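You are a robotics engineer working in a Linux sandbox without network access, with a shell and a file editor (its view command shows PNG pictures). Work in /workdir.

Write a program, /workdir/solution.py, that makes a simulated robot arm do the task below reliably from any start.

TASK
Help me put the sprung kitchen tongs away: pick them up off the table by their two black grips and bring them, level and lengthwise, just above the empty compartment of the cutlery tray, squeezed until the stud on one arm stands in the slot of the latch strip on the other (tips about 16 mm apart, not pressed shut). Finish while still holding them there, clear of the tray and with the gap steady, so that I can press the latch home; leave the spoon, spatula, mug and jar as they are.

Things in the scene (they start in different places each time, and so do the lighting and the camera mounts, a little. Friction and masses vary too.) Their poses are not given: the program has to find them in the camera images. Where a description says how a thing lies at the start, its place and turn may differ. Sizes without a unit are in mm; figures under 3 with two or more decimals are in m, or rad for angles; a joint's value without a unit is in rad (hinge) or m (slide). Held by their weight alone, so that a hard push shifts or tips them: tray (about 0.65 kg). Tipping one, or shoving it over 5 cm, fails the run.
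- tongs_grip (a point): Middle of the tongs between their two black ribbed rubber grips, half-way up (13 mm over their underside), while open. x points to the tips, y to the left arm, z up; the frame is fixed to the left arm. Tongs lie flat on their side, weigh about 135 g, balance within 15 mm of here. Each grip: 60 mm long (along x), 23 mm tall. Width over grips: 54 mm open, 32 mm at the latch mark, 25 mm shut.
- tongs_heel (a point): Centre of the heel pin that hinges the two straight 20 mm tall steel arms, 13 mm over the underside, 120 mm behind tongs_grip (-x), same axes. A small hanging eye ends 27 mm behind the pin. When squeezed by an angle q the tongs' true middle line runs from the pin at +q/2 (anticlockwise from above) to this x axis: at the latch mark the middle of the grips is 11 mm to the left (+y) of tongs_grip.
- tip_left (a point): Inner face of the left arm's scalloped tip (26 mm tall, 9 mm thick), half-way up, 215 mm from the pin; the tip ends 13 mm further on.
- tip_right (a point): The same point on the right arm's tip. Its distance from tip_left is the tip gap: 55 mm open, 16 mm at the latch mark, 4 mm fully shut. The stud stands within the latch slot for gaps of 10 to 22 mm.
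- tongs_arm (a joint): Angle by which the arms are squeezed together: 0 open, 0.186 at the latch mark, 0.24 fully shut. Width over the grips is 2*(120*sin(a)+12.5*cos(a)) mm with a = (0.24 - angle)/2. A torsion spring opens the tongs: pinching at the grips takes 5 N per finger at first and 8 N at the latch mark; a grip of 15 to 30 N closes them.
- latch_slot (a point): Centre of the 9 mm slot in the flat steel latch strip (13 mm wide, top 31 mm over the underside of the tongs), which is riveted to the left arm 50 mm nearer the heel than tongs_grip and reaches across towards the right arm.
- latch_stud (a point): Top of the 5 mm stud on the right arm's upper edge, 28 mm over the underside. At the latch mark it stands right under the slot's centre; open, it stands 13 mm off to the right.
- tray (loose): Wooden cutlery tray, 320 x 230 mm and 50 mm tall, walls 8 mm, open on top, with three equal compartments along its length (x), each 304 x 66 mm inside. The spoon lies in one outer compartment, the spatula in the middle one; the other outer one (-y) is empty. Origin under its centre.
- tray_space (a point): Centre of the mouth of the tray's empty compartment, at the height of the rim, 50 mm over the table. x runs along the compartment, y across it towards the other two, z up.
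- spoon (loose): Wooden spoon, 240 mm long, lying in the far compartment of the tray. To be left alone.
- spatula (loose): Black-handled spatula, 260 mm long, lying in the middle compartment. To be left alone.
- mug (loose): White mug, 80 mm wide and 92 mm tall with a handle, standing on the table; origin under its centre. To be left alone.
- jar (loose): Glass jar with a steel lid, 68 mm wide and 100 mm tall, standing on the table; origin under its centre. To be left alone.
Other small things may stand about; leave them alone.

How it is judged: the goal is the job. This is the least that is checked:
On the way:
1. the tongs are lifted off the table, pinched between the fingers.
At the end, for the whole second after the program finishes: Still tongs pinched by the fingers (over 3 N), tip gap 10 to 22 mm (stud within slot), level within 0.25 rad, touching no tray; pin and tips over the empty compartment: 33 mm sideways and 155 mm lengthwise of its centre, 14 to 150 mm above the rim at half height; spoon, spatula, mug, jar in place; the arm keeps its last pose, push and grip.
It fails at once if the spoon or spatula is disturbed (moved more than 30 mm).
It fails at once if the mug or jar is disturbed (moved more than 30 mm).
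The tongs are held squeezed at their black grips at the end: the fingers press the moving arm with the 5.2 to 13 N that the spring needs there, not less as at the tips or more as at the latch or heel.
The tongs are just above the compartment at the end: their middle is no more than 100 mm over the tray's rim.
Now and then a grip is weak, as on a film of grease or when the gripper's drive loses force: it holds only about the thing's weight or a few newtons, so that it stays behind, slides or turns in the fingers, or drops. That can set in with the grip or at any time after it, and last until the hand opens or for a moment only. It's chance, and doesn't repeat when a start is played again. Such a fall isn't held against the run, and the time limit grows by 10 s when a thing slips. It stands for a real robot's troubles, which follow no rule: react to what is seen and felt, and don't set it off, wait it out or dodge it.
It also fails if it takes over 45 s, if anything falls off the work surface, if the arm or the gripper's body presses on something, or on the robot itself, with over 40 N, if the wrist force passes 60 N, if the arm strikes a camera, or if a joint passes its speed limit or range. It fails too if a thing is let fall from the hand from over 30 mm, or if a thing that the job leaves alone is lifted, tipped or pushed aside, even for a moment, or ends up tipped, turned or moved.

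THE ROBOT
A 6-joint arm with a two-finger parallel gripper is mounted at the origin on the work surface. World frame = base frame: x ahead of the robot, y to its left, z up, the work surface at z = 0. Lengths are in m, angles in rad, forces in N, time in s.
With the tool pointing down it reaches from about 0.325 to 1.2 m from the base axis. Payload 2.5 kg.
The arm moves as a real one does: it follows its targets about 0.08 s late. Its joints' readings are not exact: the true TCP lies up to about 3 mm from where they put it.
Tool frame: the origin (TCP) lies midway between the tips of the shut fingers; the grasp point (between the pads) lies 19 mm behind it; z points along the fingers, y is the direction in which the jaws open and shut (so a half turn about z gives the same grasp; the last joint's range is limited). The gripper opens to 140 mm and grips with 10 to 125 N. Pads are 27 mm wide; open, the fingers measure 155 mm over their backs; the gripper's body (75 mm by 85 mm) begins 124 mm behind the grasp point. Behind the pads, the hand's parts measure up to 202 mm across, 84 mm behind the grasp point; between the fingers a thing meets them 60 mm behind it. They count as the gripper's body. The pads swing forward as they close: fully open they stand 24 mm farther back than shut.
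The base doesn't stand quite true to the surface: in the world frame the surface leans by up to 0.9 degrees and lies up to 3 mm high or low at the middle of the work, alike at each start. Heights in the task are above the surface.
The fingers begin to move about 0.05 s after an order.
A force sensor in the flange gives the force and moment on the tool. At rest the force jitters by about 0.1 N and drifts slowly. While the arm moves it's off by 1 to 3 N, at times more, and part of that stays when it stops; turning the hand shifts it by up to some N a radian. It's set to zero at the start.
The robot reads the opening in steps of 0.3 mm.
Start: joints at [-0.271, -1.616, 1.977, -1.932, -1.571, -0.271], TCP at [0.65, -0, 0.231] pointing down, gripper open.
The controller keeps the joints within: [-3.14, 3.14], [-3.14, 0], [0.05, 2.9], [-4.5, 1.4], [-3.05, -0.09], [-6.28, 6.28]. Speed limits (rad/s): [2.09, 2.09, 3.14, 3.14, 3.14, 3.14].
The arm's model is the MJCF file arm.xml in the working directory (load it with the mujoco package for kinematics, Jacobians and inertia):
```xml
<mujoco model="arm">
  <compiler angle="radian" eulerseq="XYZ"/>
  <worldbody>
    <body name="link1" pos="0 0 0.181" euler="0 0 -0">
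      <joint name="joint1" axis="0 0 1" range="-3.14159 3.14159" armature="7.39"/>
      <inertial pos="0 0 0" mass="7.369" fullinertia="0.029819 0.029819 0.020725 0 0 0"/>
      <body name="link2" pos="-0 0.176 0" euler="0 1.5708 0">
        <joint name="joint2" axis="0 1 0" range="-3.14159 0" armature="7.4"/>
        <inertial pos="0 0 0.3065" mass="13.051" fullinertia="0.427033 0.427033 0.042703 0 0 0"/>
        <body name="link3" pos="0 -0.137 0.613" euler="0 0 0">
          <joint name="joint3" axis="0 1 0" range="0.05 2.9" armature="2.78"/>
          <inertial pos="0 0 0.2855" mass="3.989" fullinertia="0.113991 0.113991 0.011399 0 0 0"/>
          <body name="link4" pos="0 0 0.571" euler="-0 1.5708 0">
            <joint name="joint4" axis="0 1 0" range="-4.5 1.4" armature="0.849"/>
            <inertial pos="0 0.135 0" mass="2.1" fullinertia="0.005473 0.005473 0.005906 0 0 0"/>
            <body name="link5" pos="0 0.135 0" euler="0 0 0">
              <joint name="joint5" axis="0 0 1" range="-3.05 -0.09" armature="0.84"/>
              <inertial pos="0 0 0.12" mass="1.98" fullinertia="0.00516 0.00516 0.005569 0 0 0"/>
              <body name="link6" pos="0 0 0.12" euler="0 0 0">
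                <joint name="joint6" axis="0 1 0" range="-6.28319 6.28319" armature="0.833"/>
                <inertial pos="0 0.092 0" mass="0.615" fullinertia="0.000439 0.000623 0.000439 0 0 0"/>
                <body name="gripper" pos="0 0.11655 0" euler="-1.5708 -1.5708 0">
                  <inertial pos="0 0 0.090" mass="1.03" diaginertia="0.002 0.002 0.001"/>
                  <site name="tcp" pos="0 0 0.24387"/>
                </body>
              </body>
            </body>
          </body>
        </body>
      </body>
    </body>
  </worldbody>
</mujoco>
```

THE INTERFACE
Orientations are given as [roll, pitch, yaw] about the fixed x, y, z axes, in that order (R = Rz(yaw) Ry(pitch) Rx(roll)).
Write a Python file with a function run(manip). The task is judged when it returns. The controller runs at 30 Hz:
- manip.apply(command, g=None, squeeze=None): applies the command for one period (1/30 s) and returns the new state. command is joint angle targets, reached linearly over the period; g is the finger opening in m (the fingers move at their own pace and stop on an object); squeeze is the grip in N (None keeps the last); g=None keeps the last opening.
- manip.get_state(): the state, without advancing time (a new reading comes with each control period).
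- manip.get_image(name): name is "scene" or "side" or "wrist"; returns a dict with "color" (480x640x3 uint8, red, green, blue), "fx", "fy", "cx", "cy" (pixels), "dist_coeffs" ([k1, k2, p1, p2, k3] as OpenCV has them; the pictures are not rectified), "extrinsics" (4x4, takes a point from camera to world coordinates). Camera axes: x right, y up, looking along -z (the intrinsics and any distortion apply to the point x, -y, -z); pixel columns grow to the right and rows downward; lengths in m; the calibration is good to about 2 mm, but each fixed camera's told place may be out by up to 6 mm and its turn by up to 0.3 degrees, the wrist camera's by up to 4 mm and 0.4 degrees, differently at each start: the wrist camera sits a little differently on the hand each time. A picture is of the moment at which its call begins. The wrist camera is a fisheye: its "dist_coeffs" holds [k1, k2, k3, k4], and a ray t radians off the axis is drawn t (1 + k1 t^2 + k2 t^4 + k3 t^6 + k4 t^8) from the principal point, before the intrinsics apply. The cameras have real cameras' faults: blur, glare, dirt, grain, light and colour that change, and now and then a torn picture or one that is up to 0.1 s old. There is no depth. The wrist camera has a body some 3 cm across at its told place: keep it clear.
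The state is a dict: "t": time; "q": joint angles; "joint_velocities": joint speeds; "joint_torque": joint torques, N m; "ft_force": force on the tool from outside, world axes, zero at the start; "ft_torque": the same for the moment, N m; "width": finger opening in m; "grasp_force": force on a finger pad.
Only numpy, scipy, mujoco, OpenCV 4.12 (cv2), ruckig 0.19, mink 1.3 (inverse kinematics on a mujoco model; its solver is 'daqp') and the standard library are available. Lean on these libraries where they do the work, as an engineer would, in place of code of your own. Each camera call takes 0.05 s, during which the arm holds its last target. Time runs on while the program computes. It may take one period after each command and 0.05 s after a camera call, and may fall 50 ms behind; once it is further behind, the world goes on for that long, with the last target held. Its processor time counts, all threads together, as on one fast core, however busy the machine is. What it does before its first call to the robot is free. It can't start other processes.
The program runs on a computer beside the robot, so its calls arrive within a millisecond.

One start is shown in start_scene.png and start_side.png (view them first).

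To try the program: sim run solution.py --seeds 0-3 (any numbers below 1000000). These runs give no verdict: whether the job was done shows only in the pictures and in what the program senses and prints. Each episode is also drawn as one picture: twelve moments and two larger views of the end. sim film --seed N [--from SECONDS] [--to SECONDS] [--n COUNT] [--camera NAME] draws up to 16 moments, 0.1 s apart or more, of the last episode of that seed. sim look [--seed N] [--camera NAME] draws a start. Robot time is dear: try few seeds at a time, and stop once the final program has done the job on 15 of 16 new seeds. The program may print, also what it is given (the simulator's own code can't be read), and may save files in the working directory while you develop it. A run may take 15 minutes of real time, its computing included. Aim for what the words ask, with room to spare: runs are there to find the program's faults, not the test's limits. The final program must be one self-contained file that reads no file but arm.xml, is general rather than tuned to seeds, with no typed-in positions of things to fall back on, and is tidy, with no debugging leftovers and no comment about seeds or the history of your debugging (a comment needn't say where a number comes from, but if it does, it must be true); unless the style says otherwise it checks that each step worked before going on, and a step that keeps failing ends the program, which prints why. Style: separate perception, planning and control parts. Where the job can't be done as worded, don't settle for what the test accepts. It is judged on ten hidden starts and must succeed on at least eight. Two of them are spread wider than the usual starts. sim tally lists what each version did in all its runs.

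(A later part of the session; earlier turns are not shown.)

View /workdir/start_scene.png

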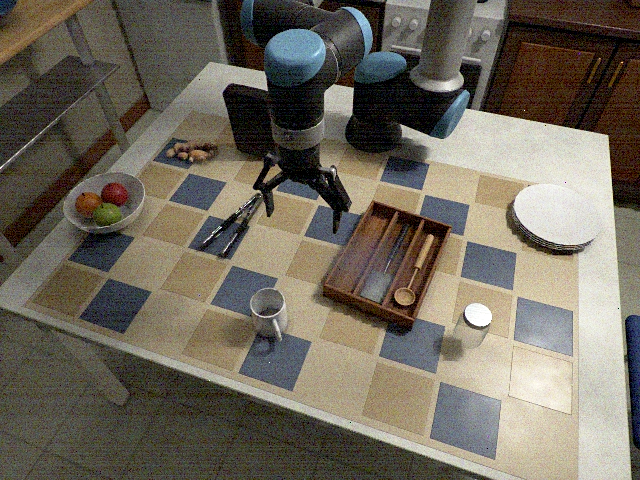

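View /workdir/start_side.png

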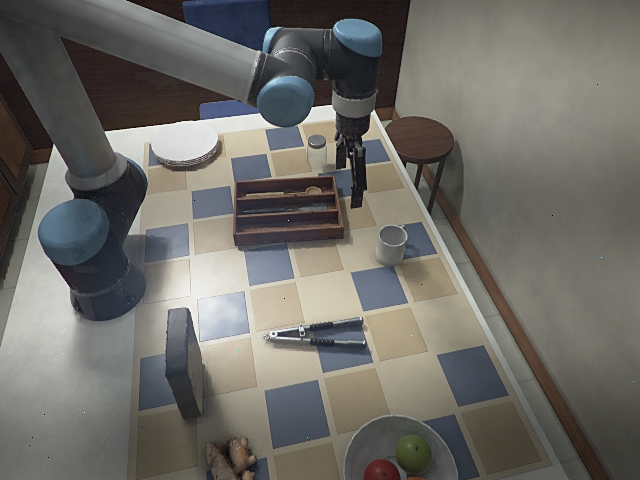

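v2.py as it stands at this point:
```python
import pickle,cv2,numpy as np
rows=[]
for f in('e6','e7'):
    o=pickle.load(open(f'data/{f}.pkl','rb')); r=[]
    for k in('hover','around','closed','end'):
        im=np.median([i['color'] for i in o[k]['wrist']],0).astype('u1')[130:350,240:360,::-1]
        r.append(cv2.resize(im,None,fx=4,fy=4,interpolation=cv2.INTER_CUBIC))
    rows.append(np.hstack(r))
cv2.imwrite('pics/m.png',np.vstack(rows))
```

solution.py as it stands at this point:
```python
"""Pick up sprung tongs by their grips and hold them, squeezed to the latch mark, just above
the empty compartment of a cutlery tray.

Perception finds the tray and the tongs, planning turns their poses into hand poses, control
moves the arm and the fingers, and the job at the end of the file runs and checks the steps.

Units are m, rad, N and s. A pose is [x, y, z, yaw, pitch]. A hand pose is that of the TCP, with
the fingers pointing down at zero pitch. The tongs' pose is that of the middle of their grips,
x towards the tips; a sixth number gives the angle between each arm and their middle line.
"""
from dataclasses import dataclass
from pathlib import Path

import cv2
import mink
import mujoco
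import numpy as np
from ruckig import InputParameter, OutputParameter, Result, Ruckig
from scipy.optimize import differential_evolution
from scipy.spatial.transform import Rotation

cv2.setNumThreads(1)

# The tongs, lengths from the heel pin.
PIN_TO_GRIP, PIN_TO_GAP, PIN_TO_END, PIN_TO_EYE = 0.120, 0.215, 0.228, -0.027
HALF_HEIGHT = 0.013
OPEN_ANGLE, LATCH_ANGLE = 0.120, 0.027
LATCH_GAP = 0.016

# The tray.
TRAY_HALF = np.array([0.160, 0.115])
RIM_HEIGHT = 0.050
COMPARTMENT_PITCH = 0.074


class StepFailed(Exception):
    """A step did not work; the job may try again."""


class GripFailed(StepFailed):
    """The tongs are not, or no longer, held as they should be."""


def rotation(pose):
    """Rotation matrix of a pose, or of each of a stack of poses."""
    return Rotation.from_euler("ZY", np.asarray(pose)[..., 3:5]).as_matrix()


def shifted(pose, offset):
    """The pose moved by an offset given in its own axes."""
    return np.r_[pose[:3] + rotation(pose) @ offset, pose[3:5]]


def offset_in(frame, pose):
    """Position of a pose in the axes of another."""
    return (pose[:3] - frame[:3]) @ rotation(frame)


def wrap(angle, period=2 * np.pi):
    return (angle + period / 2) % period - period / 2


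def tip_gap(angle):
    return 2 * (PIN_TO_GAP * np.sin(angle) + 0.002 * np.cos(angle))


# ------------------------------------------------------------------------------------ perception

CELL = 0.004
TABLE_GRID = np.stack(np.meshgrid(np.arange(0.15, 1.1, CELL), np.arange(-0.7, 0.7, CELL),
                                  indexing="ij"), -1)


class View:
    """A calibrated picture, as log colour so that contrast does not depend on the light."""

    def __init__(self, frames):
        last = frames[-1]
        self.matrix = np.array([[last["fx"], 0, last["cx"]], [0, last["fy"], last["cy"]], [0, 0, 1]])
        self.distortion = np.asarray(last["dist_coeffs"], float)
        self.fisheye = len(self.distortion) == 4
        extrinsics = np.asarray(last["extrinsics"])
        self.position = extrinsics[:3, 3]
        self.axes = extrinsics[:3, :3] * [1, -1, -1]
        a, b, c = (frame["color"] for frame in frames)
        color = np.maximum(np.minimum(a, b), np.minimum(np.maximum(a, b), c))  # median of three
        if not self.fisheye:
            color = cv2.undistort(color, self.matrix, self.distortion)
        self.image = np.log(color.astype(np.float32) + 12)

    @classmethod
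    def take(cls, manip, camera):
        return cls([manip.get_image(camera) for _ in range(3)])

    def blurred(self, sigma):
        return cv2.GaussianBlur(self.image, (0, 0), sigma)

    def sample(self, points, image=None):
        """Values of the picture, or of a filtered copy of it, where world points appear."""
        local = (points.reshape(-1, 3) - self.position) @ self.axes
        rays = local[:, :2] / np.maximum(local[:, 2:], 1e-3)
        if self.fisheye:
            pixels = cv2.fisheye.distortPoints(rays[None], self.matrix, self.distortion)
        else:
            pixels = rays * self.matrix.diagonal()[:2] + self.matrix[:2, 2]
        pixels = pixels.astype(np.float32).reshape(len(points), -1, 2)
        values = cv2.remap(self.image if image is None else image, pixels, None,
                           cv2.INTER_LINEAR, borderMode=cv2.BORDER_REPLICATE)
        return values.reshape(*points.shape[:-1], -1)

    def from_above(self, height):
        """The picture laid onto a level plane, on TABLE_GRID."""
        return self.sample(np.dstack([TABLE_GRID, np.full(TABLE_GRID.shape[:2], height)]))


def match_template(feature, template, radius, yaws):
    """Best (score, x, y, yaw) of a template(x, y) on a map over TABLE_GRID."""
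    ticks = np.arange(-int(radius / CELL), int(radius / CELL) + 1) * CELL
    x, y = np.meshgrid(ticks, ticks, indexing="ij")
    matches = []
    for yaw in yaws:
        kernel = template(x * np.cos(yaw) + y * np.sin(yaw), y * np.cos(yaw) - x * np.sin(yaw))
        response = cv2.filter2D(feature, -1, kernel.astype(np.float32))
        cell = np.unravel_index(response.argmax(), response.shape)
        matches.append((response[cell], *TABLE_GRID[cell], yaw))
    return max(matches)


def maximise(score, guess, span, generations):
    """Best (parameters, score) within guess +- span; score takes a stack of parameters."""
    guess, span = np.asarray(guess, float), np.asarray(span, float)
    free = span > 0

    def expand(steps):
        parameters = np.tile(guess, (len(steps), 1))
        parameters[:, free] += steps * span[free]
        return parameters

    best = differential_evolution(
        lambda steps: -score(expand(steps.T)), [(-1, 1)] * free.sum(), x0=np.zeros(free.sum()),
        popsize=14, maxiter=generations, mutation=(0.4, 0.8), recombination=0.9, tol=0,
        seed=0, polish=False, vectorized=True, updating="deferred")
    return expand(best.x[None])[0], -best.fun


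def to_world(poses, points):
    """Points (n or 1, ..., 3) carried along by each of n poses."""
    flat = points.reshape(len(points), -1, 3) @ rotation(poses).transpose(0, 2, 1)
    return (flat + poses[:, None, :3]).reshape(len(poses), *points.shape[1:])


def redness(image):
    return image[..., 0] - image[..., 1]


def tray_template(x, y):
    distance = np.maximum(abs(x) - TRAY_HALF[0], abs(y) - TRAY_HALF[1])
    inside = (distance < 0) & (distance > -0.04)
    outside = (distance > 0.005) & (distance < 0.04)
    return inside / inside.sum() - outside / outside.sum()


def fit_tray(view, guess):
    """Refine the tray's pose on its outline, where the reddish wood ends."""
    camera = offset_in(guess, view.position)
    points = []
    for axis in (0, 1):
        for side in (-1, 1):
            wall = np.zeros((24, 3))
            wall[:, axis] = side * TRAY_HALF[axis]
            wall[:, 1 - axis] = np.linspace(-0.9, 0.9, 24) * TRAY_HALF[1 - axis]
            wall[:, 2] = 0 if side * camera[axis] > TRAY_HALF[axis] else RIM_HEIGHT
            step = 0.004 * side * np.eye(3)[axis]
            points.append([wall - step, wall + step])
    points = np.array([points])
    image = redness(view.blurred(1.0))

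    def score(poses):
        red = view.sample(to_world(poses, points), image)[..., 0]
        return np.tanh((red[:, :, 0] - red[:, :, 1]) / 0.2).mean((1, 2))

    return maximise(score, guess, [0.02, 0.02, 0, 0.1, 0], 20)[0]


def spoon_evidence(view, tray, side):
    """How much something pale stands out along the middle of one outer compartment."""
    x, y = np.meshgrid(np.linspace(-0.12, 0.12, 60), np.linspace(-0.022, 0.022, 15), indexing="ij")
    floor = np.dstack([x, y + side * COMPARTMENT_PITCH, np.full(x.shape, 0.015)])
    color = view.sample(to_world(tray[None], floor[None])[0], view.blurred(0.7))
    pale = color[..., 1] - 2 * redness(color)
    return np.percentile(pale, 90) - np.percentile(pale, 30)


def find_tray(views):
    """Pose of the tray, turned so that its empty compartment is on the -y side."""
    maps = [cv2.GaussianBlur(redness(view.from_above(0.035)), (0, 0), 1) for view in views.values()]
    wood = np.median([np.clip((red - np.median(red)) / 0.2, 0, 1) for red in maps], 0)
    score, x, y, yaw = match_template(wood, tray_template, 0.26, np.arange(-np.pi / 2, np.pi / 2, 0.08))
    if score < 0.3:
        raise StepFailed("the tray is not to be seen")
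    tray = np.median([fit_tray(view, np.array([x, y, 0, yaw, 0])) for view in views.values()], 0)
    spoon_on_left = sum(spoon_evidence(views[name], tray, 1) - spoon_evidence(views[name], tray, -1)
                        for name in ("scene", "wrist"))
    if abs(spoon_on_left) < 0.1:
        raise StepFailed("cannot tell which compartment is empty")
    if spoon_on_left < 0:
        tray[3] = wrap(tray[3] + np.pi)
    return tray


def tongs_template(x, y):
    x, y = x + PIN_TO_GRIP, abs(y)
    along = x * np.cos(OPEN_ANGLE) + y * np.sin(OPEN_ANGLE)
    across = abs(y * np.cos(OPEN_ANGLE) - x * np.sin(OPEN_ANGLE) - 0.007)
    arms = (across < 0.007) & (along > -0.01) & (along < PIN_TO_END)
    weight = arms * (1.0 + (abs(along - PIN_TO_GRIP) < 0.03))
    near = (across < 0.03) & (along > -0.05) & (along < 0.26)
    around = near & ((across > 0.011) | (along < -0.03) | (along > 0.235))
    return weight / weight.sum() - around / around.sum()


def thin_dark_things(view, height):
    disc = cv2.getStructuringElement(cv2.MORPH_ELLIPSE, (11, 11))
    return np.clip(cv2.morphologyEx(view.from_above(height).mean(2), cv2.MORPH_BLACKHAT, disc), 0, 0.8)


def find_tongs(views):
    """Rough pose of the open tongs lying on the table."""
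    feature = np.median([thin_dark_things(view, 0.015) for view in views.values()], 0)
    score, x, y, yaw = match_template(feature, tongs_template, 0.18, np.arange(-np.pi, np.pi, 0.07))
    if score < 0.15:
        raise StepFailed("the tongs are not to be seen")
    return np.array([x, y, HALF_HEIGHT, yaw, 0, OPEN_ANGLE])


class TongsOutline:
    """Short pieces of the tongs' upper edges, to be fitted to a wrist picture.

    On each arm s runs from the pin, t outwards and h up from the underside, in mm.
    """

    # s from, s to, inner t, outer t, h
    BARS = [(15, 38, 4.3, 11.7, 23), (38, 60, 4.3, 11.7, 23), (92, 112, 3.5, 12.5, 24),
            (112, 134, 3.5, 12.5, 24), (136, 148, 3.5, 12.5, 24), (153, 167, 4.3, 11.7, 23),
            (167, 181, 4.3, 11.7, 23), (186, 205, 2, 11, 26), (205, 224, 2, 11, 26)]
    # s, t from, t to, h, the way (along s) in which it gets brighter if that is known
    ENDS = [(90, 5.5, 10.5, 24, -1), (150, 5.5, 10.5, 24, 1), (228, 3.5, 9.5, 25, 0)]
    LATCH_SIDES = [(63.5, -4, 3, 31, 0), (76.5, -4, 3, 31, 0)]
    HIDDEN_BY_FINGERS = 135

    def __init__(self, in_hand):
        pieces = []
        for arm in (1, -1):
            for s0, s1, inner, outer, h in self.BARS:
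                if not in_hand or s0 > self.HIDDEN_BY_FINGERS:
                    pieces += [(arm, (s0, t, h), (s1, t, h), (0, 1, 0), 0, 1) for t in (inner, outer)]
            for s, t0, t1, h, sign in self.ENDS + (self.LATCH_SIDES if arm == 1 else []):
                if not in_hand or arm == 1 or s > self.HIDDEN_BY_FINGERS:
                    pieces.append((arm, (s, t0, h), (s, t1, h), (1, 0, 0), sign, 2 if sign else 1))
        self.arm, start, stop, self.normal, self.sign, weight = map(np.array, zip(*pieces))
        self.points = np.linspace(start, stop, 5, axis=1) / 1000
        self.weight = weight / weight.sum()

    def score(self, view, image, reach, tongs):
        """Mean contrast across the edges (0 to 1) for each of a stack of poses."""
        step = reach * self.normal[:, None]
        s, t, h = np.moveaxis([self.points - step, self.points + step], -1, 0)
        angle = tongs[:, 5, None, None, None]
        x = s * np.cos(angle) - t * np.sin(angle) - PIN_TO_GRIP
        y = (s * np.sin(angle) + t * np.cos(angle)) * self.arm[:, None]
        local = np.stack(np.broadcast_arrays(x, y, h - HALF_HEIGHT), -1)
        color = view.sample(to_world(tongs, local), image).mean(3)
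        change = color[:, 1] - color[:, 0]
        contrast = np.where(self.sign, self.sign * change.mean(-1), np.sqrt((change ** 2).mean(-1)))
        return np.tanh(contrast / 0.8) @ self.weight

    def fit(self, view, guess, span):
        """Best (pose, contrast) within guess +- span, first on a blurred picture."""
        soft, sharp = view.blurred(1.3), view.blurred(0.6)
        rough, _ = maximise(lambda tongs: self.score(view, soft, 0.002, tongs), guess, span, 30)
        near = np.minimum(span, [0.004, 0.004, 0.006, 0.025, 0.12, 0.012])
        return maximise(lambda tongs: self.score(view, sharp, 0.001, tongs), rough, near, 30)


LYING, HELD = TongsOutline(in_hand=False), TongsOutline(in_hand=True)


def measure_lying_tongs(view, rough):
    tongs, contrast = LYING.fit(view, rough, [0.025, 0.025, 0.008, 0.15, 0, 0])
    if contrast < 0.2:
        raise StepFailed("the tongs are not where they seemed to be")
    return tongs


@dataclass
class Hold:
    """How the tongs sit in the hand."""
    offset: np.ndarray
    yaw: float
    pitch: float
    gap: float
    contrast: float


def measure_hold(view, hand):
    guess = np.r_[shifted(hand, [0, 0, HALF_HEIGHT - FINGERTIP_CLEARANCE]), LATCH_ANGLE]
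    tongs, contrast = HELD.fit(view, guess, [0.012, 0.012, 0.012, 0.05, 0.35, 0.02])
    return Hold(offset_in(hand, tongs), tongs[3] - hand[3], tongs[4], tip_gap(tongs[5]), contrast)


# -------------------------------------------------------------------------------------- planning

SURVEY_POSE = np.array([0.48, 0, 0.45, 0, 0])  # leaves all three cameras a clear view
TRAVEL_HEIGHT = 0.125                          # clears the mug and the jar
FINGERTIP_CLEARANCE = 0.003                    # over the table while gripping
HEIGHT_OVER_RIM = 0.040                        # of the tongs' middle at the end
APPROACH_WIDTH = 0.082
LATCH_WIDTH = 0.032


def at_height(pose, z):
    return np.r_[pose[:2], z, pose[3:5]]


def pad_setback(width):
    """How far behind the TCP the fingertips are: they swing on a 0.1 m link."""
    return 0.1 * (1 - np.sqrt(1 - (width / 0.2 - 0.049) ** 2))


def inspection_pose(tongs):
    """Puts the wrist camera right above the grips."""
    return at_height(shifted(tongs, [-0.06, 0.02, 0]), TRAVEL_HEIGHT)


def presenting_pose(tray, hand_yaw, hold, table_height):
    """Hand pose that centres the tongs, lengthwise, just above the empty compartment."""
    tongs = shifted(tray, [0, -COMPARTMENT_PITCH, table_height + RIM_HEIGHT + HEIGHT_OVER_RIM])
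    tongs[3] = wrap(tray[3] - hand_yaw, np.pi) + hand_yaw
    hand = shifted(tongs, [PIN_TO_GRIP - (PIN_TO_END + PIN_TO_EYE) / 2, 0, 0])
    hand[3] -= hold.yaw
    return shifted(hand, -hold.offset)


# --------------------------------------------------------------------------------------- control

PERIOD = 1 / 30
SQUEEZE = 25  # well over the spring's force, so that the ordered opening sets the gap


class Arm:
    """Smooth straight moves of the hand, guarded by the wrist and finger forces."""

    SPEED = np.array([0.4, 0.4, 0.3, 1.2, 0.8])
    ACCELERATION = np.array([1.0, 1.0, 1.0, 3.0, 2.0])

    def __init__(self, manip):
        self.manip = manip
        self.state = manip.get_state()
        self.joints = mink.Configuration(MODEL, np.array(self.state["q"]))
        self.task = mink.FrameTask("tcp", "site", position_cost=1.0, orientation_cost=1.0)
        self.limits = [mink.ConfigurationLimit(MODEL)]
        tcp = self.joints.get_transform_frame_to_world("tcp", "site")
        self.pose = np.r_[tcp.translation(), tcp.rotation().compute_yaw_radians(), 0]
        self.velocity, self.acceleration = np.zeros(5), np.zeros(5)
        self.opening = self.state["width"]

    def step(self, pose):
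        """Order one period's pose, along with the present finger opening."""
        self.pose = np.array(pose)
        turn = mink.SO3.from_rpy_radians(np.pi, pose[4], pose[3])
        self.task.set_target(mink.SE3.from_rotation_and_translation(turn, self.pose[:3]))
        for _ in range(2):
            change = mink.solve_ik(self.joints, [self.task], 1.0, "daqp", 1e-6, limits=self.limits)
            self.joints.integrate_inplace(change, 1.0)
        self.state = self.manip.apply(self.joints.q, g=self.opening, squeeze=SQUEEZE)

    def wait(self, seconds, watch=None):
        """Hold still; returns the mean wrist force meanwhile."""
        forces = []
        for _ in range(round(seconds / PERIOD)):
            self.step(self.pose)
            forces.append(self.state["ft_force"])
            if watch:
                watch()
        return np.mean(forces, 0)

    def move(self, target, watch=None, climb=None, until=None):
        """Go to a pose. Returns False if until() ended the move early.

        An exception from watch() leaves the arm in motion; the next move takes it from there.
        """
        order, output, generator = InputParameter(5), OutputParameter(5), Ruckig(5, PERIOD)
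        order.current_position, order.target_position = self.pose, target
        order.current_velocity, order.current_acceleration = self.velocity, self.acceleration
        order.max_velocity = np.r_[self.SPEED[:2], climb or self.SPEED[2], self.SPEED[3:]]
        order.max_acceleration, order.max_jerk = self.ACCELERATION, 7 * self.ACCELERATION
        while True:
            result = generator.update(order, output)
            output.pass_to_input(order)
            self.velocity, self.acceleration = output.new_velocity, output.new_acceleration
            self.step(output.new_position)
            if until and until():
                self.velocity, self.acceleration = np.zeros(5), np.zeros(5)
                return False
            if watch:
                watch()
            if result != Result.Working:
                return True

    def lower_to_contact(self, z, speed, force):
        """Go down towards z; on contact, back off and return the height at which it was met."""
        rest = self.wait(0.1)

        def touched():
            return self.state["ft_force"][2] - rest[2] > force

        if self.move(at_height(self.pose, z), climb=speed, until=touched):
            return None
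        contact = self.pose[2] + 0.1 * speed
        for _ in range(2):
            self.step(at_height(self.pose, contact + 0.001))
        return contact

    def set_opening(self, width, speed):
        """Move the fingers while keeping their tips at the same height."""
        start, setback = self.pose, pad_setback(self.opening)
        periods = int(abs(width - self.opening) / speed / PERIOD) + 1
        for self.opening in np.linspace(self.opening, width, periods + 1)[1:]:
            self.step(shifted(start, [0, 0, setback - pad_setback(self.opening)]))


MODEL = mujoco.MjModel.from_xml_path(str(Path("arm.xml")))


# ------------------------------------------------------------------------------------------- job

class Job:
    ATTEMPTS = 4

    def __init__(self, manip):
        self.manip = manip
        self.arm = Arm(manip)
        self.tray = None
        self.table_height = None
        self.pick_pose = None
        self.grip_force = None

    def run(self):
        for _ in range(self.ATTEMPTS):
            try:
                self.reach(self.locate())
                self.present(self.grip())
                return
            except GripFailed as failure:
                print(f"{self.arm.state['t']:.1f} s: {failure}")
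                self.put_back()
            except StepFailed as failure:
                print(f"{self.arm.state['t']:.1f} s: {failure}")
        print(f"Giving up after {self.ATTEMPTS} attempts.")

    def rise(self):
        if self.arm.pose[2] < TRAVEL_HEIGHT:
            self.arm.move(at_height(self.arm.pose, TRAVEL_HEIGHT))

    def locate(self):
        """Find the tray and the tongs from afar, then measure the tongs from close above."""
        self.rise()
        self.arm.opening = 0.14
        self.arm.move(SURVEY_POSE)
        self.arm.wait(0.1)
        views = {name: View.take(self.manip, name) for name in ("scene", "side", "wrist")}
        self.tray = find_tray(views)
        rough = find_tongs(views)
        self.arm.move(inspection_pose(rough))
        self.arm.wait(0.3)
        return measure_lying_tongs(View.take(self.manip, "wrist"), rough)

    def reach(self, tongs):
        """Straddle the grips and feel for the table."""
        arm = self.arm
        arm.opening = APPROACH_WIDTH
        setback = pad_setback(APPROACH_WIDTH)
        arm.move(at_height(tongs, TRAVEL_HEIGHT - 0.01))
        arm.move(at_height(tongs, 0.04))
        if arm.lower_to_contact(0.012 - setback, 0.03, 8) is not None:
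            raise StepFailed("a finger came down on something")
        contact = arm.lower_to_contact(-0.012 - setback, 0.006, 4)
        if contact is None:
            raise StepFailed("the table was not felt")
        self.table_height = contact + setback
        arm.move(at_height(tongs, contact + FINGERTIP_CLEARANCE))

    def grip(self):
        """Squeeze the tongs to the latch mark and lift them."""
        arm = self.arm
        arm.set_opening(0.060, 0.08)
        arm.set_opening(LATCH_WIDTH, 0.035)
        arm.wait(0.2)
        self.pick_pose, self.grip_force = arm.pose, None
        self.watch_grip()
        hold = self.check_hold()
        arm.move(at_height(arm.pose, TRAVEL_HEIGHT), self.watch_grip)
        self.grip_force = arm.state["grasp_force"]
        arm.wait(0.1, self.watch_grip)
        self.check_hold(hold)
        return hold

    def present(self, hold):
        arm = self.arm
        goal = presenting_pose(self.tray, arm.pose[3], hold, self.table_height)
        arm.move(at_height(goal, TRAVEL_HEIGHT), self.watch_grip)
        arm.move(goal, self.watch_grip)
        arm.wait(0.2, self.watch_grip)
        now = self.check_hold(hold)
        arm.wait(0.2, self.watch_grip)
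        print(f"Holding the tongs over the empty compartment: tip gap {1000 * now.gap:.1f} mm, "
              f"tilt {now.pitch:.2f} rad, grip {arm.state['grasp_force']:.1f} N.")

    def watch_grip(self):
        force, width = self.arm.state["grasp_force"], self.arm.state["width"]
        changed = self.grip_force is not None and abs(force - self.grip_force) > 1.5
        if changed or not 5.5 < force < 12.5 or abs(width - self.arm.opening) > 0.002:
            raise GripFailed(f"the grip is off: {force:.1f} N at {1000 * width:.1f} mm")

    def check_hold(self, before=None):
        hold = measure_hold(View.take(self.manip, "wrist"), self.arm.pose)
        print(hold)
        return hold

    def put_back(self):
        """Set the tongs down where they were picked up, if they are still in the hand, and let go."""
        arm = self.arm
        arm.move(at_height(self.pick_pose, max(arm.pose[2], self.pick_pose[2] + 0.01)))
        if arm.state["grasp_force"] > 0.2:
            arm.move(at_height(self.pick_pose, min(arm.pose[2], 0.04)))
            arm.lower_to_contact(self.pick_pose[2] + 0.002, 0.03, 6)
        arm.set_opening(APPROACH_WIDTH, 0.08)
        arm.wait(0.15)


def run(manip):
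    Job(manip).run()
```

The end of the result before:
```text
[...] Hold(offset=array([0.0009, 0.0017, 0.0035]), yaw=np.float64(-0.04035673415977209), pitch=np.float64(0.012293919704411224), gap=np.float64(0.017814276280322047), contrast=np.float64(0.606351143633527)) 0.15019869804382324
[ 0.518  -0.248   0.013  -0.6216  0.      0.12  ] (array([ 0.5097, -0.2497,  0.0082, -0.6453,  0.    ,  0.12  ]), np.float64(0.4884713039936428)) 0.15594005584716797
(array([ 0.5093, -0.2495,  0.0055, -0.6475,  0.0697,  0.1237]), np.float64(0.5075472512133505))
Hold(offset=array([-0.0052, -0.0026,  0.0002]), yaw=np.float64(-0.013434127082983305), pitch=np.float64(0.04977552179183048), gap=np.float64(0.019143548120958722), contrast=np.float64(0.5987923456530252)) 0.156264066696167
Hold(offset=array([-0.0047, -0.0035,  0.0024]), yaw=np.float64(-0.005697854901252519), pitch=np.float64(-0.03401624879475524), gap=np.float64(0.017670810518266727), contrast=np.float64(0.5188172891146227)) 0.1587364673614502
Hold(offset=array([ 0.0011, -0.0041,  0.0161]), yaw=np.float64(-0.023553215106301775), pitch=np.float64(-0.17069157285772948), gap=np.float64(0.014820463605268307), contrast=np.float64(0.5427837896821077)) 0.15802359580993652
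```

```bash
cd /workdir; cat solution.py rec.py > dev.py; sim run dev.py --seeds 20-25 | sed 's/np.float64//g'
```

```text
seed 20: ran (16.46 s, 0.94 s of it while the program computed)
  peaks (forces smoothed over 0.04 s; joint_speed as a share of its limit): {'wrist_N': 15.26, 'joint_speed': 0.36}
  printed:
    Hold(offset=array([-0.00369305, -0.00051715,  0.00357785]), yaw=(-0.001455279485267351), pitch=(0.05170657853781345), gap=(0.018457836752657567), contrast=(0.3948447369013856))
    Hold(offset=array([-0.00203769, -0.00188256,  0.00735667]), yaw=(-0.0029563987395807567), pitch=(-0.024684052909598422), gap=(0.014238793595251457), contrast=(0.544867086990585))
    Hold(offset=array([-0.00362767, -0.00121051,  0.00377227]), yaw=(0.011370741081435626), pitch=(0.009779927437821193), gap=(0.01778314391370037), contrast=(0.5240634366131639))
    Holding the tongs over the empty compartment: tip gap 17.8 mm, tilt 0.01 rad, grip 7.2 N.
    data/r009.pkl table 0.0027756620131307273
seed 21: ran (16.39 s, 0.91 s of it while the program computed)
  peaks (forces smoothed over 0.04 s; joint_speed as a share of its limit): {'wrist_N': 13.74, 'joint_speed': 0.4}
  printed:
    Hold(offset=array([-0.00515539, -0.00073362,  0.00225177]), yaw=(-0.008012810462280973), pitch=(0.06075684754409665), gap=(0.017178833577483045), contrast=(0.5006187599297273))
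    Hold(offset=array([-0.00291239, -0.0027203 ,  0.00584147]), yaw=(0.0016172219990010506), pitch=(-0.0372702585677867), gap=(0.01438444664618441), contrast=(0.5577766672090629))
    Hold(offset=array([-0.0029121 , -0.00174352,  0.00658791]), yaw=(0.0022968157588490468), pitch=(-0.021963832609601802), gap=(0.01685476030619033), contrast=(0.5538724697473981))
    Holding the tongs over the empty compartment: tip gap 16.9 mm, tilt -0.02 rad, grip 7.1 N.
    data/r011.pkl table 0.0021756620131307258
seed 22: ran (16.03 s, 0.92 s of it while the program computed)
  peaks (forces smoothed over 0.04 s; joint_speed as a share of its limit): {'wrist_N': 17.65, 'joint_speed': 0.36}
  printed:
    Hold(offset=array([-0.00418289, -0.00188589,  0.00127482]), yaw=(0.014598898572133229), pitch=(0.014111932457800163), gap=(0.017543063115727862), contrast=(0.4535020239979397))
    Hold(offset=array([-0.00413049, -0.00162196,  0.00022955]), yaw=(0.009786426140402538), pitch=(-0.01782219135969456), gap=(0.01788119268936267), contrast=(0.5179117129315196))
    Hold(offset=array([-0.00318146, -0.00191564,  0.00258651]), yaw=(0.005041891343711316), pitch=(-0.041852290075495166), gap=(0.017099384183954788), contrast=(0.5283350963119591))
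    Holding the tongs over the empty compartment: tip gap 17.1 mm, tilt -0.04 rad, grip 7.2 N.
    data/r008.pkl table 0.0033756620131307306
seed 23: ran (15.9 s, 0.92 s of it while the program computed)
  peaks (forces smoothed over 0.04 s; joint_speed as a share of its limit): {'wrist_N': 8.21, 'joint_speed': 0.35}
  printed:
    Hold(offset=array([-0.00372206, -0.00165493,  0.00621374]), yaw=(0.01894595517602582), pitch=(0.019725659155366), gap=(0.017570904567890767), contrast=(0.5135749520936377))
    Hold(offset=array([-0.00380616, -0.00170088,  0.00609294]), yaw=(0.020113165653190546), pitch=(0.01811655135041325), gap=(0.017655489170096572), contrast=(0.5463406122978198))
    Hold(offset=array([-0.00306802, -0.0017635 ,  0.00822102]), yaw=(0.01680022225503136), pitch=(0.005570113918457468), gap=(0.017214182832846186), contrast=(0.5564220206378627))
    Holding the tongs over the empty compartment: tip gap 17.2 mm, tilt 0.01 rad, grip 7.3 N.
    data/r010.pkl table 0.0033756620131307306
seed 24: ran (15.81 s, 0.89 s of it while the program computed)
  peaks (forces smoothed over 0.04 s; joint_speed as a share of its limit): {'wrist_N': 14.29, 'joint_speed': 0.41}
  printed:
    Hold(offset=array([-0.0054923 ,  0.00294355, -0.00192331]), yaw=(-0.015499125739622865), pitch=(0.023102056001239074), gap=(0.01721855516788605), contrast=(0.476905558370325))
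    Hold(offset=array([-0.00334164,  0.00145762,  0.00415824]), yaw=(-0.012586961821183601), pitch=(-0.038303720910945596), gap=(0.01396664042995281), contrast=(0.5141682113633498))
    Hold(offset=array([-0.00366908,  0.00233918,  0.00335516]), yaw=(-0.0060085106171688385), pitch=(-0.01943318013897181), gap=(0.0167461487811647), contrast=(0.5997802992767397))
    Holding the tongs over the empty compartment: tip gap 16.7 mm, tilt -0.02 rad, grip 7.0 N.
    data/r012.pkl table 0.006575662013130741
seed 25: ran (15.88 s, 0.9 s of it while the program computed)
  peaks (forces smoothed over 0.04 s; joint_speed as a share of its limit): {'wrist_N': 7.82, 'joint_speed': 0.37}
  printed:
    Hold(offset=array([-0.00522029,  0.00227714,  0.00118298]), yaw=(-0.021061618505185772), pitch=(0.05324289265728107), gap=(0.01764712746883015), contrast=(0.4428682377429242))
    Hold(offset=array([6.64563640e-05, 3.56717075e-04, 1.34384751e-02]), yaw=(-0.028035534485737083), pitch=(-0.10518998388545803), gap=(0.012818632427997325), contrast=(0.47866325439028623))
    Hold(offset=array([-0.0032803 ,  0.00155492,  0.00517458]), yaw=(-0.003901416855191464), pitch=(-0.01457774094883954), gap=(0.01742524746707105), contrast=(0.5058262193876879))
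    Holding the tongs over the empty compartment: tip gap 17.4 mm, tilt -0.01 rad, grip 7.3 N.
    data/r013.pkl table 0.006775662013130741
seed 20 drawn, picture: /workdir/pics/film_14_20.png
seed 21 drawn, picture: /workdir/pics/film_14_21.png
seed 22 drawn, picture: /workdir/pics/film_14_22.png
seed 23 drawn, picture: /workdir/pics/film_14_23.png
seed 24 drawn, picture: /workdir/pics/film_14_24.png
seed 25 drawn, picture: /workdir/pics/film_14_25.png
6 run
```

```bash
cd /workdir; cat > u.py <<'E'
import pickle,glob,numpy as np,cv2
from solution import *
np.set_printoptions(suppress=True,precision=4,linewidth=200)
def groups(f):
    o=pickle.load(open(f,'rb')); im=o['im']
    return [(im[i][0],im[i][1],im[i][2],im[i][3],View([x[4] for x in im[i:i+3]])) for i in range(0,len(im),3)]
def held(files):
    return [(f[-7:-4],t,p,v) for f in files for n,t,p,g,v in groups(f) if n=='wrist' and g<.05]
def rect(v,pose,h=.013,xr=(-.07,.125),yr=.03,res=.0004):
    X,Y=np.meshgrid(np.arange(*xr,res),np.arange(yr,-yr,-res))
    im=v.sample(to_world(pose[None],np.dstack([X,Y,X*0+h])[None])[0]); im=np.exp(im)-12
    return np.clip(im*230/np.percentile(im,99),0,255).astype('u1')[...,::-1]
E
cat > v4.py <<'E'
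from u import *
H=held(sorted(glob.glob('data/r*.pkl')))
ims=[rect(v,shifted(p,[0,0,.010])) for f,t,p,v in H]
cv2.imwrite('pics/m.png',cv2.resize(np.vstack([np.hstack(ims[i:i+3]) for i in range(0,len(ims),3)]),None,fx=1.3,fy=1.3))
E
python v4.py
```

View /workdir/pics/m.png

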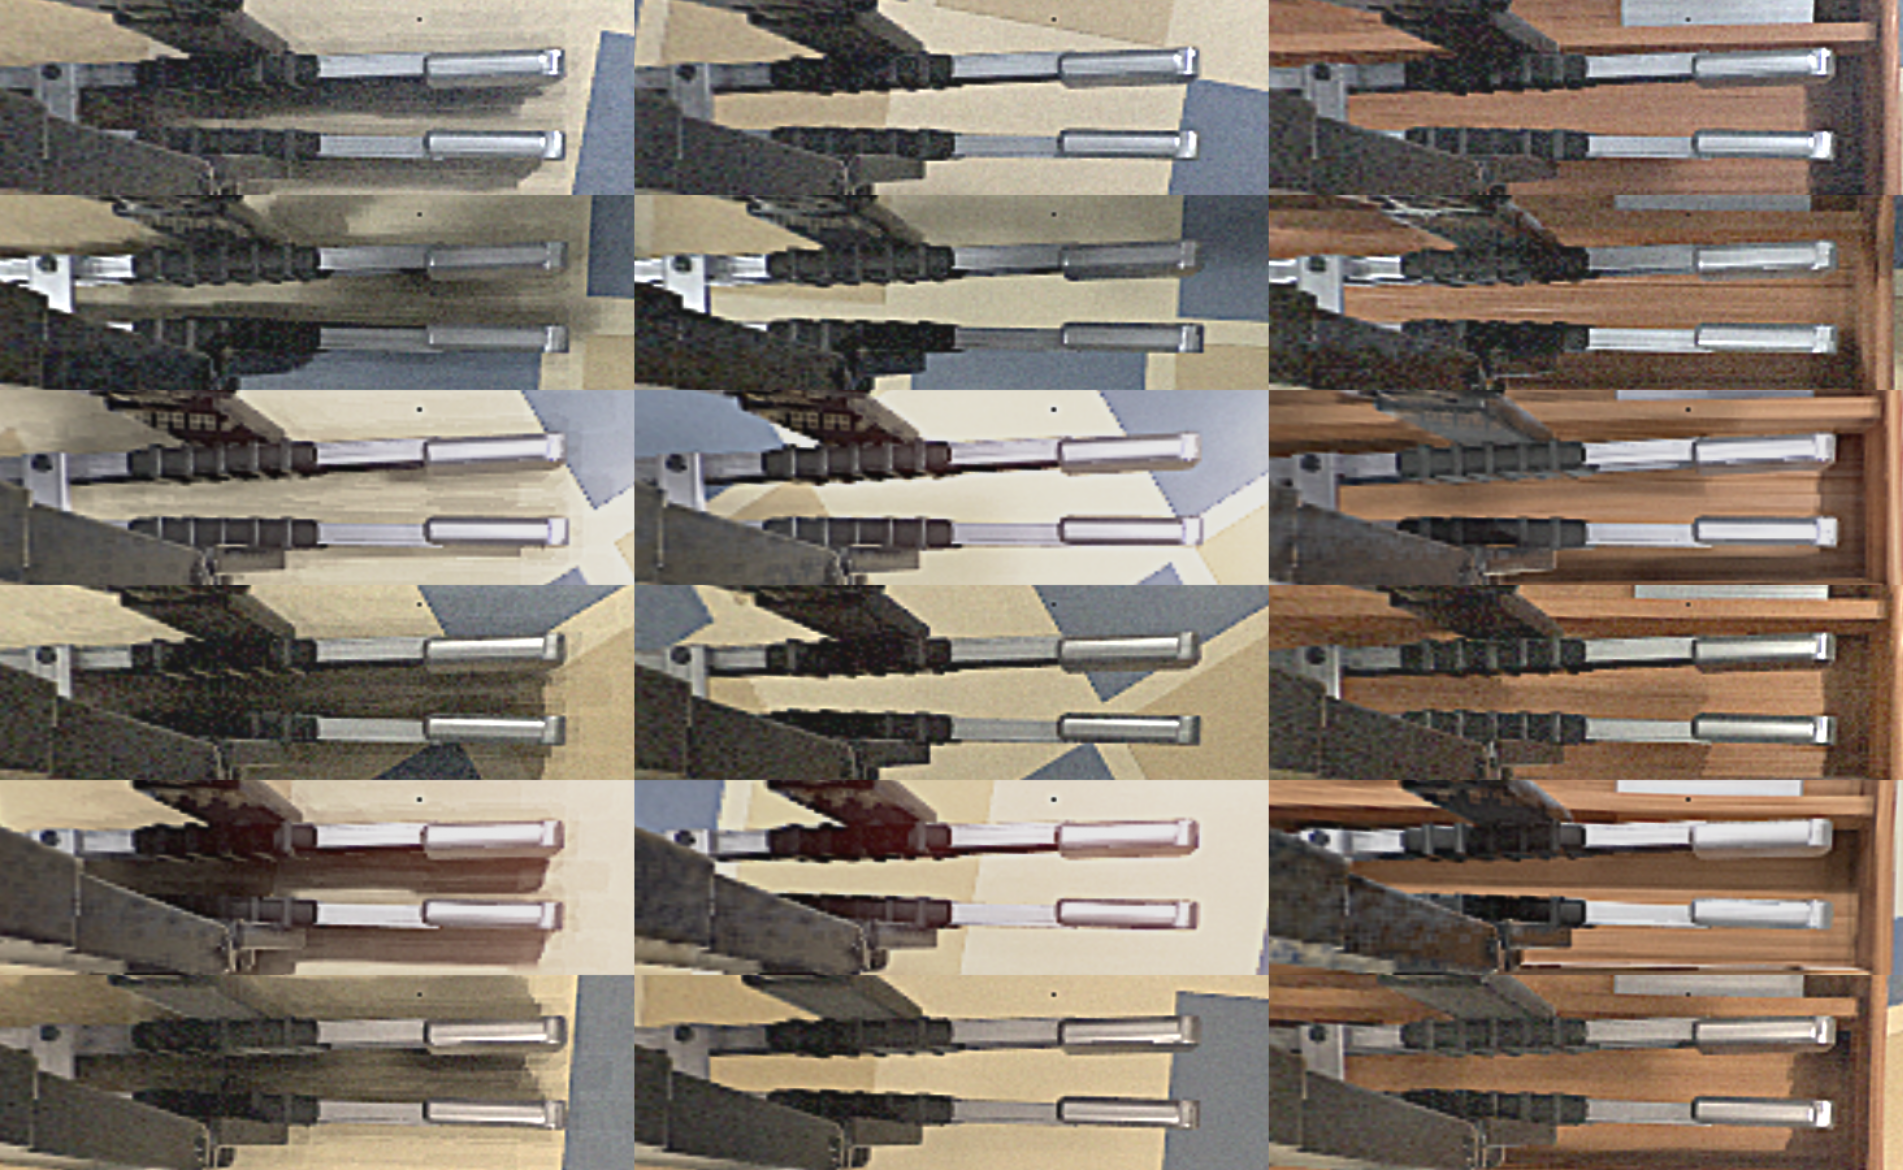

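```bash
cd /workdir; cat > v5.py <<'E'
from u import *
A=[]
for f in sorted(glob.glob('data/r*.pkl')):
    G=groups(f); r=find_tongs({g[0]:g[4] for g in G[:3]}); v=G[3][4]
    t,c=LYING.fit(v,r,[0.025, 0.025, 0.008, 0.15, 0, 0]); print(r,t,c)
    row=[]
    for arm in(1,-1):
        p=shifted(t,[-.12,0,0]); p[3]+=arm*.12
        row.append(rect(v,p,.012,(-.03,.24),.025,.00015))
    A.append(np.vstack(row))
m=np.mean(A,0).astype('u1').copy()
for s in range(-20,240,10):
    x=int((s+30)/.15); cv2.line(m,(x,320),(x,345),(0,0,255),1); cv2.putText(m,str(s),(x-10,315),0,.4,(0,0,255))
for t in range(-20,25,5):
  for o in(0,m.shape[0]//2):
    y=int((25-t)/.15)+o; cv2.line(m,(1760,y),(1800,y),(0,0,255),1); cv2.putText(m,str(t),(1735,y),0,.4,(0,0,255))
cv2.imwrite('pics/m.png',m)
E
python v5.py
```

View /workdir/pics/m.png

```text
[ 0.526  -0.128   0.013   0.2184  0.      0.12  ] [ 0.5345 -0.1279  0.0059  0.1795  0.      0.12  ] 0.42871026220088104
[ 0.538  -0.212   0.013   0.0784  0.      0.12  ] [ 0.5342 -0.2165  0.0122  0.0437  0.      0.12  ] 0.4749919077367431
[ 0.542  -0.14    0.013  -0.5516  0.      0.12  ] [ 0.55   -0.1429  0.0118 -0.5617  0.      0.12  ] 0.4948561502637664
[ 0.442  -0.32    0.013  -0.4816  0.      0.12  ] [ 0.4426 -0.3199  0.0113 -0.5383  0.      0.12  ] 0.4946143529307794
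[0.482  0.26   0.013  0.2184 0.     0.12  ] [0.4914 0.2717 0.0119 0.1804 0.     0.12  ] 0.501740496216629
[0.538  0.288  0.013  0.0784 0.     0.12  ] [0.5385 0.2871 0.0132 0.0818 0.     0.12  ] 0.4403293034320259
```

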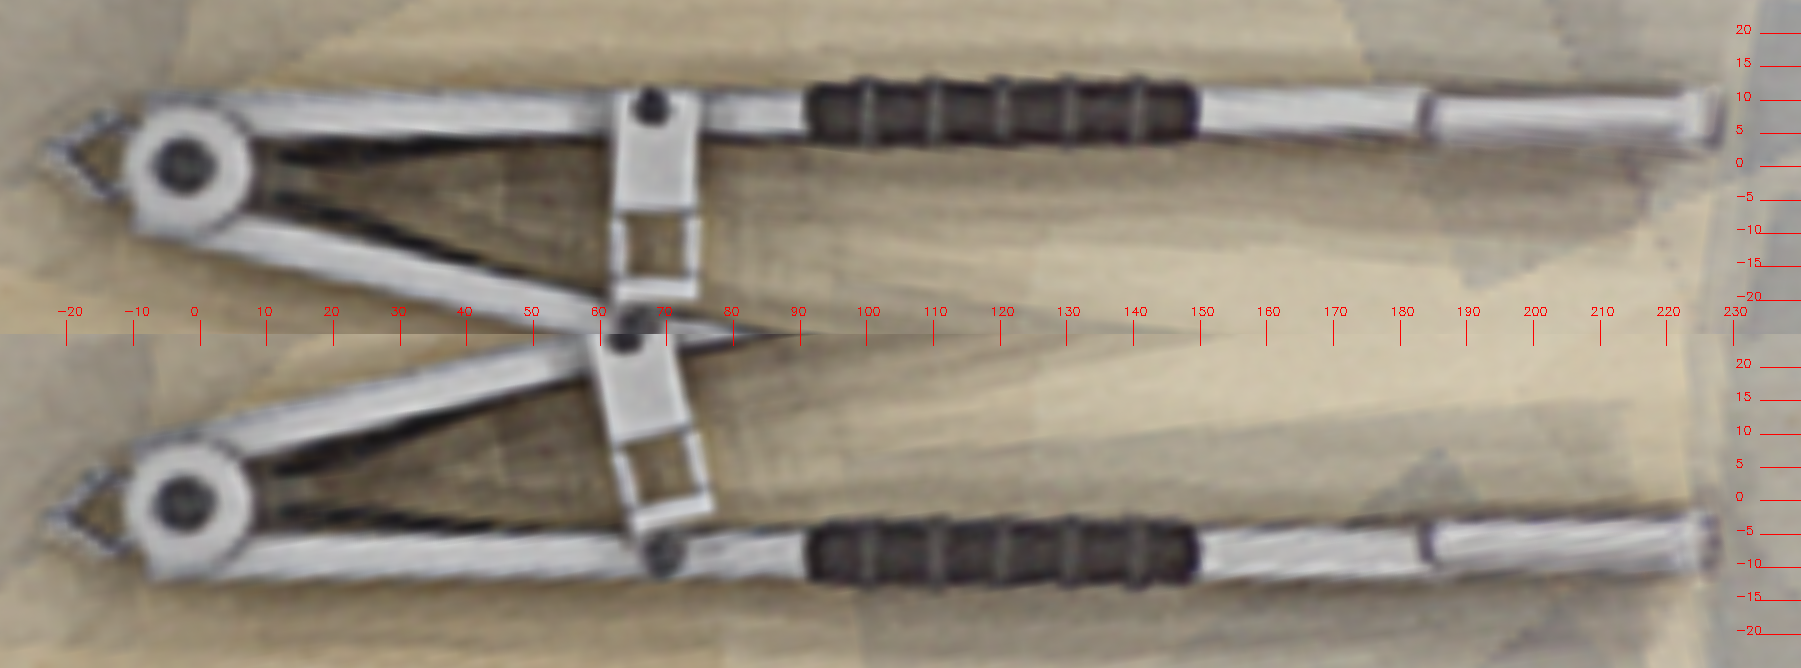

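```bash
cd /workdir; python - <<'E'
s=open('solution.py').read()
a=s.index('class TongsOutline'); b=s.index('LYING, HELD')
s=s[:a]+'''class TongsOutline:
    """Short pieces of the edges and marks on top of the tongs, to be fitted to a wrist picture.

    On each arm s runs from the pin, t outwards and h up from the underside, in mm.
    """

    # Lengthwise edges: s from, s to, inner t, outer t, h.
    BARS = [(15, 38, 4.3, 11.7, 23), (38, 60, 4.3, 11.7, 23), (92, 112, 3.3, 12.5, 24),
            (112, 134, 3.3, 12.5, 24), (136, 148, 3.3, 12.5, 24), (153, 167, 4.3, 11.7, 23),
            (167, 181, 4.3, 11.7, 23), (187, 205, 2, 11, 26), (205, 224, 2, 11, 26)]
    # Weights of the samples behind, on and ahead of a piece.
    STEP, RISE, FALL, SEAM = (-1, 0, 1), (-1, 0, 1), (1, 0, -1), (0.75, -1.5, 0.75)
    # Crosswise marks: s, t from, t to, h, pattern, weight. They are the grips' ends and the tips' ends.
    MARKS = [(90.5, 6, 10, 24, FALL, 3), (150, 6, 10, 24, RISE, 3), (184, 5, 9, 24, SEAM, 3)]
    # Dark heads of the latch rivet and the heel pin, on the left arm: s, t, h, radius.
    RIVET, PIN = (69.5, 8.5, 33, 2.5), (0, 0, 30, 4.3)
    HIDDEN_BY_FINGERS = 135

    def __init__(self, in_hand):
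        pieces = []  # arm, start, stop, normal, pattern, is the pattern's sign known, weight
        for arm in (1, -1):
            for s0, s1, inner, outer, h in self.BARS:
                if not in_hand or s0 > self.HIDDEN_BY_FINGERS:
                    pieces.append((arm, (s0, outer, h), (s1, outer, h), (0, 1, 0), self.STEP, False, 1))
                    if not in_hand or arm == -1:  # the held left arm shows its inner face instead
                        pieces.append((arm, (s0, inner, h), (s1, inner, h), (0, 1, 0), self.STEP, False, 1))
            for s, t0, t1, h, pattern, weight in self.MARKS:
                if not in_hand or arm == 1 or s > self.HIDDEN_BY_FINGERS:
                    pieces.append((arm, (s, t0, h), (s, t1, h), (1, 0, 0), pattern, True, weight))
            pieces.append((arm, (228, 3.5, 25), (228, 9.5, 25), (1, 0, 0), self.STEP, False, 1))
        for *centre, radius in [self.RIVET] + ([] if in_hand else [self.PIN]):
            for normal in np.array([(1, 0, 0), (0, 1, 0), (-1, 0, 0), (0, -1, 0)]):
                rim, half = centre + radius * normal, 0.4 * radius * normal[[1, 0, 2]]
                pieces.append((1, rim - half, rim + half, normal, self.RISE, True, 1))
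        self.arm, start, stop, self.normal, self.pattern, self.signed, weight = map(np.array, zip(*pieces))
        self.points = np.linspace(start, stop, 4, axis=1) / 1000
        self.weight = weight / weight.sum()

    def score(self, view, image, reach, tongs):
        """Mean contrast of the pieces (up to 1) for each of a stack of poses."""
        step = reach * self.normal[:, None]
        s, t, h = np.moveaxis([self.points - step, self.points, self.points + step], -1, 0)
        angle = tongs[:, 5, None, None, None]
        x = s * np.cos(angle) - t * np.sin(angle) - PIN_TO_GRIP
        y = (s * np.sin(angle) + t * np.cos(angle)) * self.arm[:, None]
        local = np.stack(np.broadcast_arrays(x, y, h - HALF_HEIGHT), -1)
        color = view.sample(to_world(tongs, local), image)
        change = np.einsum("nkpic,pk->npc", color, self.pattern) / color.shape[3]
        contrast = np.where(self.signed, change.mean(-1), np.sqrt((change ** 2).mean(-1)))
        return np.tanh(contrast / 0.7) @ self.weight

    def fit(self, view, guess, span):
        """Best (pose, contrast) within guess +- span, first on a blurred picture."""
        soft, sharp = view.relative(1.2), view.relative(0.6)
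        rough, _ = maximise(lambda tongs: self.score(view, soft, 0.0025, tongs), guess, span, 30)
        near = np.minimum(span, [0.004, 0.004, 0.006, 0.025, 0.12, 0.012])
        return maximise(lambda tongs: self.score(view, sharp, 0.0013, tongs), rough, near, 30)


'''+s[b:]
s=s.replace('''        self.image = np.log(color.astype(np.float32) + 12)
''','''        self.color = color.astype(np.float32) + 12
        self.image = np.log(self.color)
''').replace('''    def sample(self''','''    def relative(self, sigma):
        """The blurred colour as a share of the colour round about."""
        return cv2.GaussianBlur(self.color, (0, 0), sigma) / cv2.blur(cv2.blur(self.color, (13, 13)), (13, 13))

    def sample(self''')
open('solution.py','w').write(s)
E
cat > t2.py <<'E'
from u import *
import sys,time
fs=sorted(glob.glob(sys.argv[1] if len(sys.argv)>1 else 'data/r*.pkl'))
H=held(fs)
for f in('e6','e7'):
    o=pickle.load(open(f'data/{f}.pkl','rb')); H+=[(f,0,np.r_[o[k]['p'],0],View(o[k]['wrist'])) for k in('closed','lift','end')]
for f,t,p,v in H:
    t0=time.time(); h=measure_hold(v,p); print(f,round(t,1),(h.offset*1000).round(1),'yaw %.3f pitch %.3f gap %.1f c %.2f'%(h.yaw,h.pitch,h.gap*1000,h.contrast),round(time.time()-t0,2))
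E
python t2.py; python v5.py
```

```text
008 10.4 [-4.1 -2.1  1.7] yaw 0.008 pitch 0.039 gap 15.5 c 0.54 0.18
008 11.7 [-3.8 -2.   1.9] yaw 0.015 pitch 0.024 gap 17.7 c 0.54 0.17
008 14.0 [-3.  -2.3  4.2] yaw 0.006 pitch -0.030 gap 16.3 c 0.60 0.17
009 10.5 [-3.9 -1.3  3.9] yaw -0.003 pitch 0.035 gap 17.0 c 0.51 0.17
009 11.7 [-3.5 -1.3  4. ] yaw 0.014 pitch 0.031 gap 18.0 c 0.54 0.17
009 14.4 [-3.2 -1.8  4.6] yaw 0.013 pitch 0.022 gap 16.8 c 0.63 0.17
010 10.4 [-2.3 -2.5 10.1] yaw 0.020 pitch -0.030 gap 16.2 c 0.55 0.18
010 11.6 [-0.8 -2.4 14.3] yaw 0.006 pitch -0.096 gap 14.7 c 0.49 0.17
010 13.8 [-2.8 -2.6  8.6] yaw 0.022 pitch -0.009 gap 16.0 c 0.66 0.17
011 10.5 [-3.3 -1.9  6.4] yaw -0.004 pitch -0.010 gap 15.6 c 0.64 0.17
011 11.8 [-3.2 -2.   6.2] yaw -0.002 pitch -0.014 gap 16.6 c 0.57 0.17
011 14.3 [-3.1 -2.   6.4] yaw 0.004 pitch -0.021 gap 16.1 c 0.64 0.17
012 9.9 [-5.1  2.   0.7] yaw 0.001 pitch 0.049 gap 15.9 c 0.59 0.17
012 11.1 [-3.4  1.8  4.2] yaw -0.001 pitch -0.027 gap 16.5 c 0.52 0.17
012 13.8 [-3.8  1.7  3.2] yaw 0.005 pitch -0.022 gap 15.9 c 0.65 0.17
013 9.8 [-3.2  1.2  4.8] yaw -0.018 pitch -0.016 gap 16.6 c 0.56 0.17
013 11.0 [-2.7  1.2  5.9] yaw -0.008 pitch -0.043 gap 16.7 c 0.54 0.17
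013 13.8 [-3.2  1.5  5. ] yaw -0.014 pitch -0.022 gap 15.9 c 0.60 0.17
e6 0 [ 0.5  0.4 12.7] yaw -0.027 pitch 0.184 gap 18.0 c 0.53 0.17
e6 0 [-0.2  2.  -0.2] yaw -0.024 pitch 0.049 gap 17.7 c 0.52 0.16
e6 0 [0.8 1.  2.4] yaw -0.034 pitch -0.023 gap 17.0 c 0.64 0.17
e7 0 [-4.8 -2.6  1.1] yaw -0.020 pitch 0.053 gap 17.9 c 0.64 0.17
e7 0 [-6.5 -2.2 -0.6] yaw -0.017 pitch 0.055 gap 18.5 c 0.52 0.17
e7 0 [-5.1 -2.5  2.6] yaw -0.031 pitch -0.025 gap 17.1 c 0.61 0.17
[ 0.526  -0.128   0.013   0.2184  0.      0.12  ] [ 0.5345 -0.128   0.0075  0.1816  0.      0.12  ] 0.49335309191932103
[ 0.538  -0.212   0.013   0.0784  0.      0.12  ] [ 0.5341 -0.2162  0.0104  0.0494  0.      0.12  ] 0.5487563357411391
[ 0.542  -0.14    0.013  -0.5516  0.      0.12  ] [ 0.5499 -0.1425  0.0142 -0.5504  0.      0.12  ] 0.4975186078682903
[ 0.442  -0.32    0.013  -0.4816  0.      0.12  ] [ 0.4424 -0.3196  0.0101 -0.5362  0.      0.12  ] 0.5466702410989631
[0.482  0.26   0.013  0.2184 0.     0.12  ] [0.4911 0.2715 0.0114 0.1782 0.     0.12  ] 0.5279326654393238
[0.538  0.288  0.013  0.0784 0.     0.12  ] [0.5389 0.2871 0.0144 0.079  0.     0.12  ] 0.518681080294989
```

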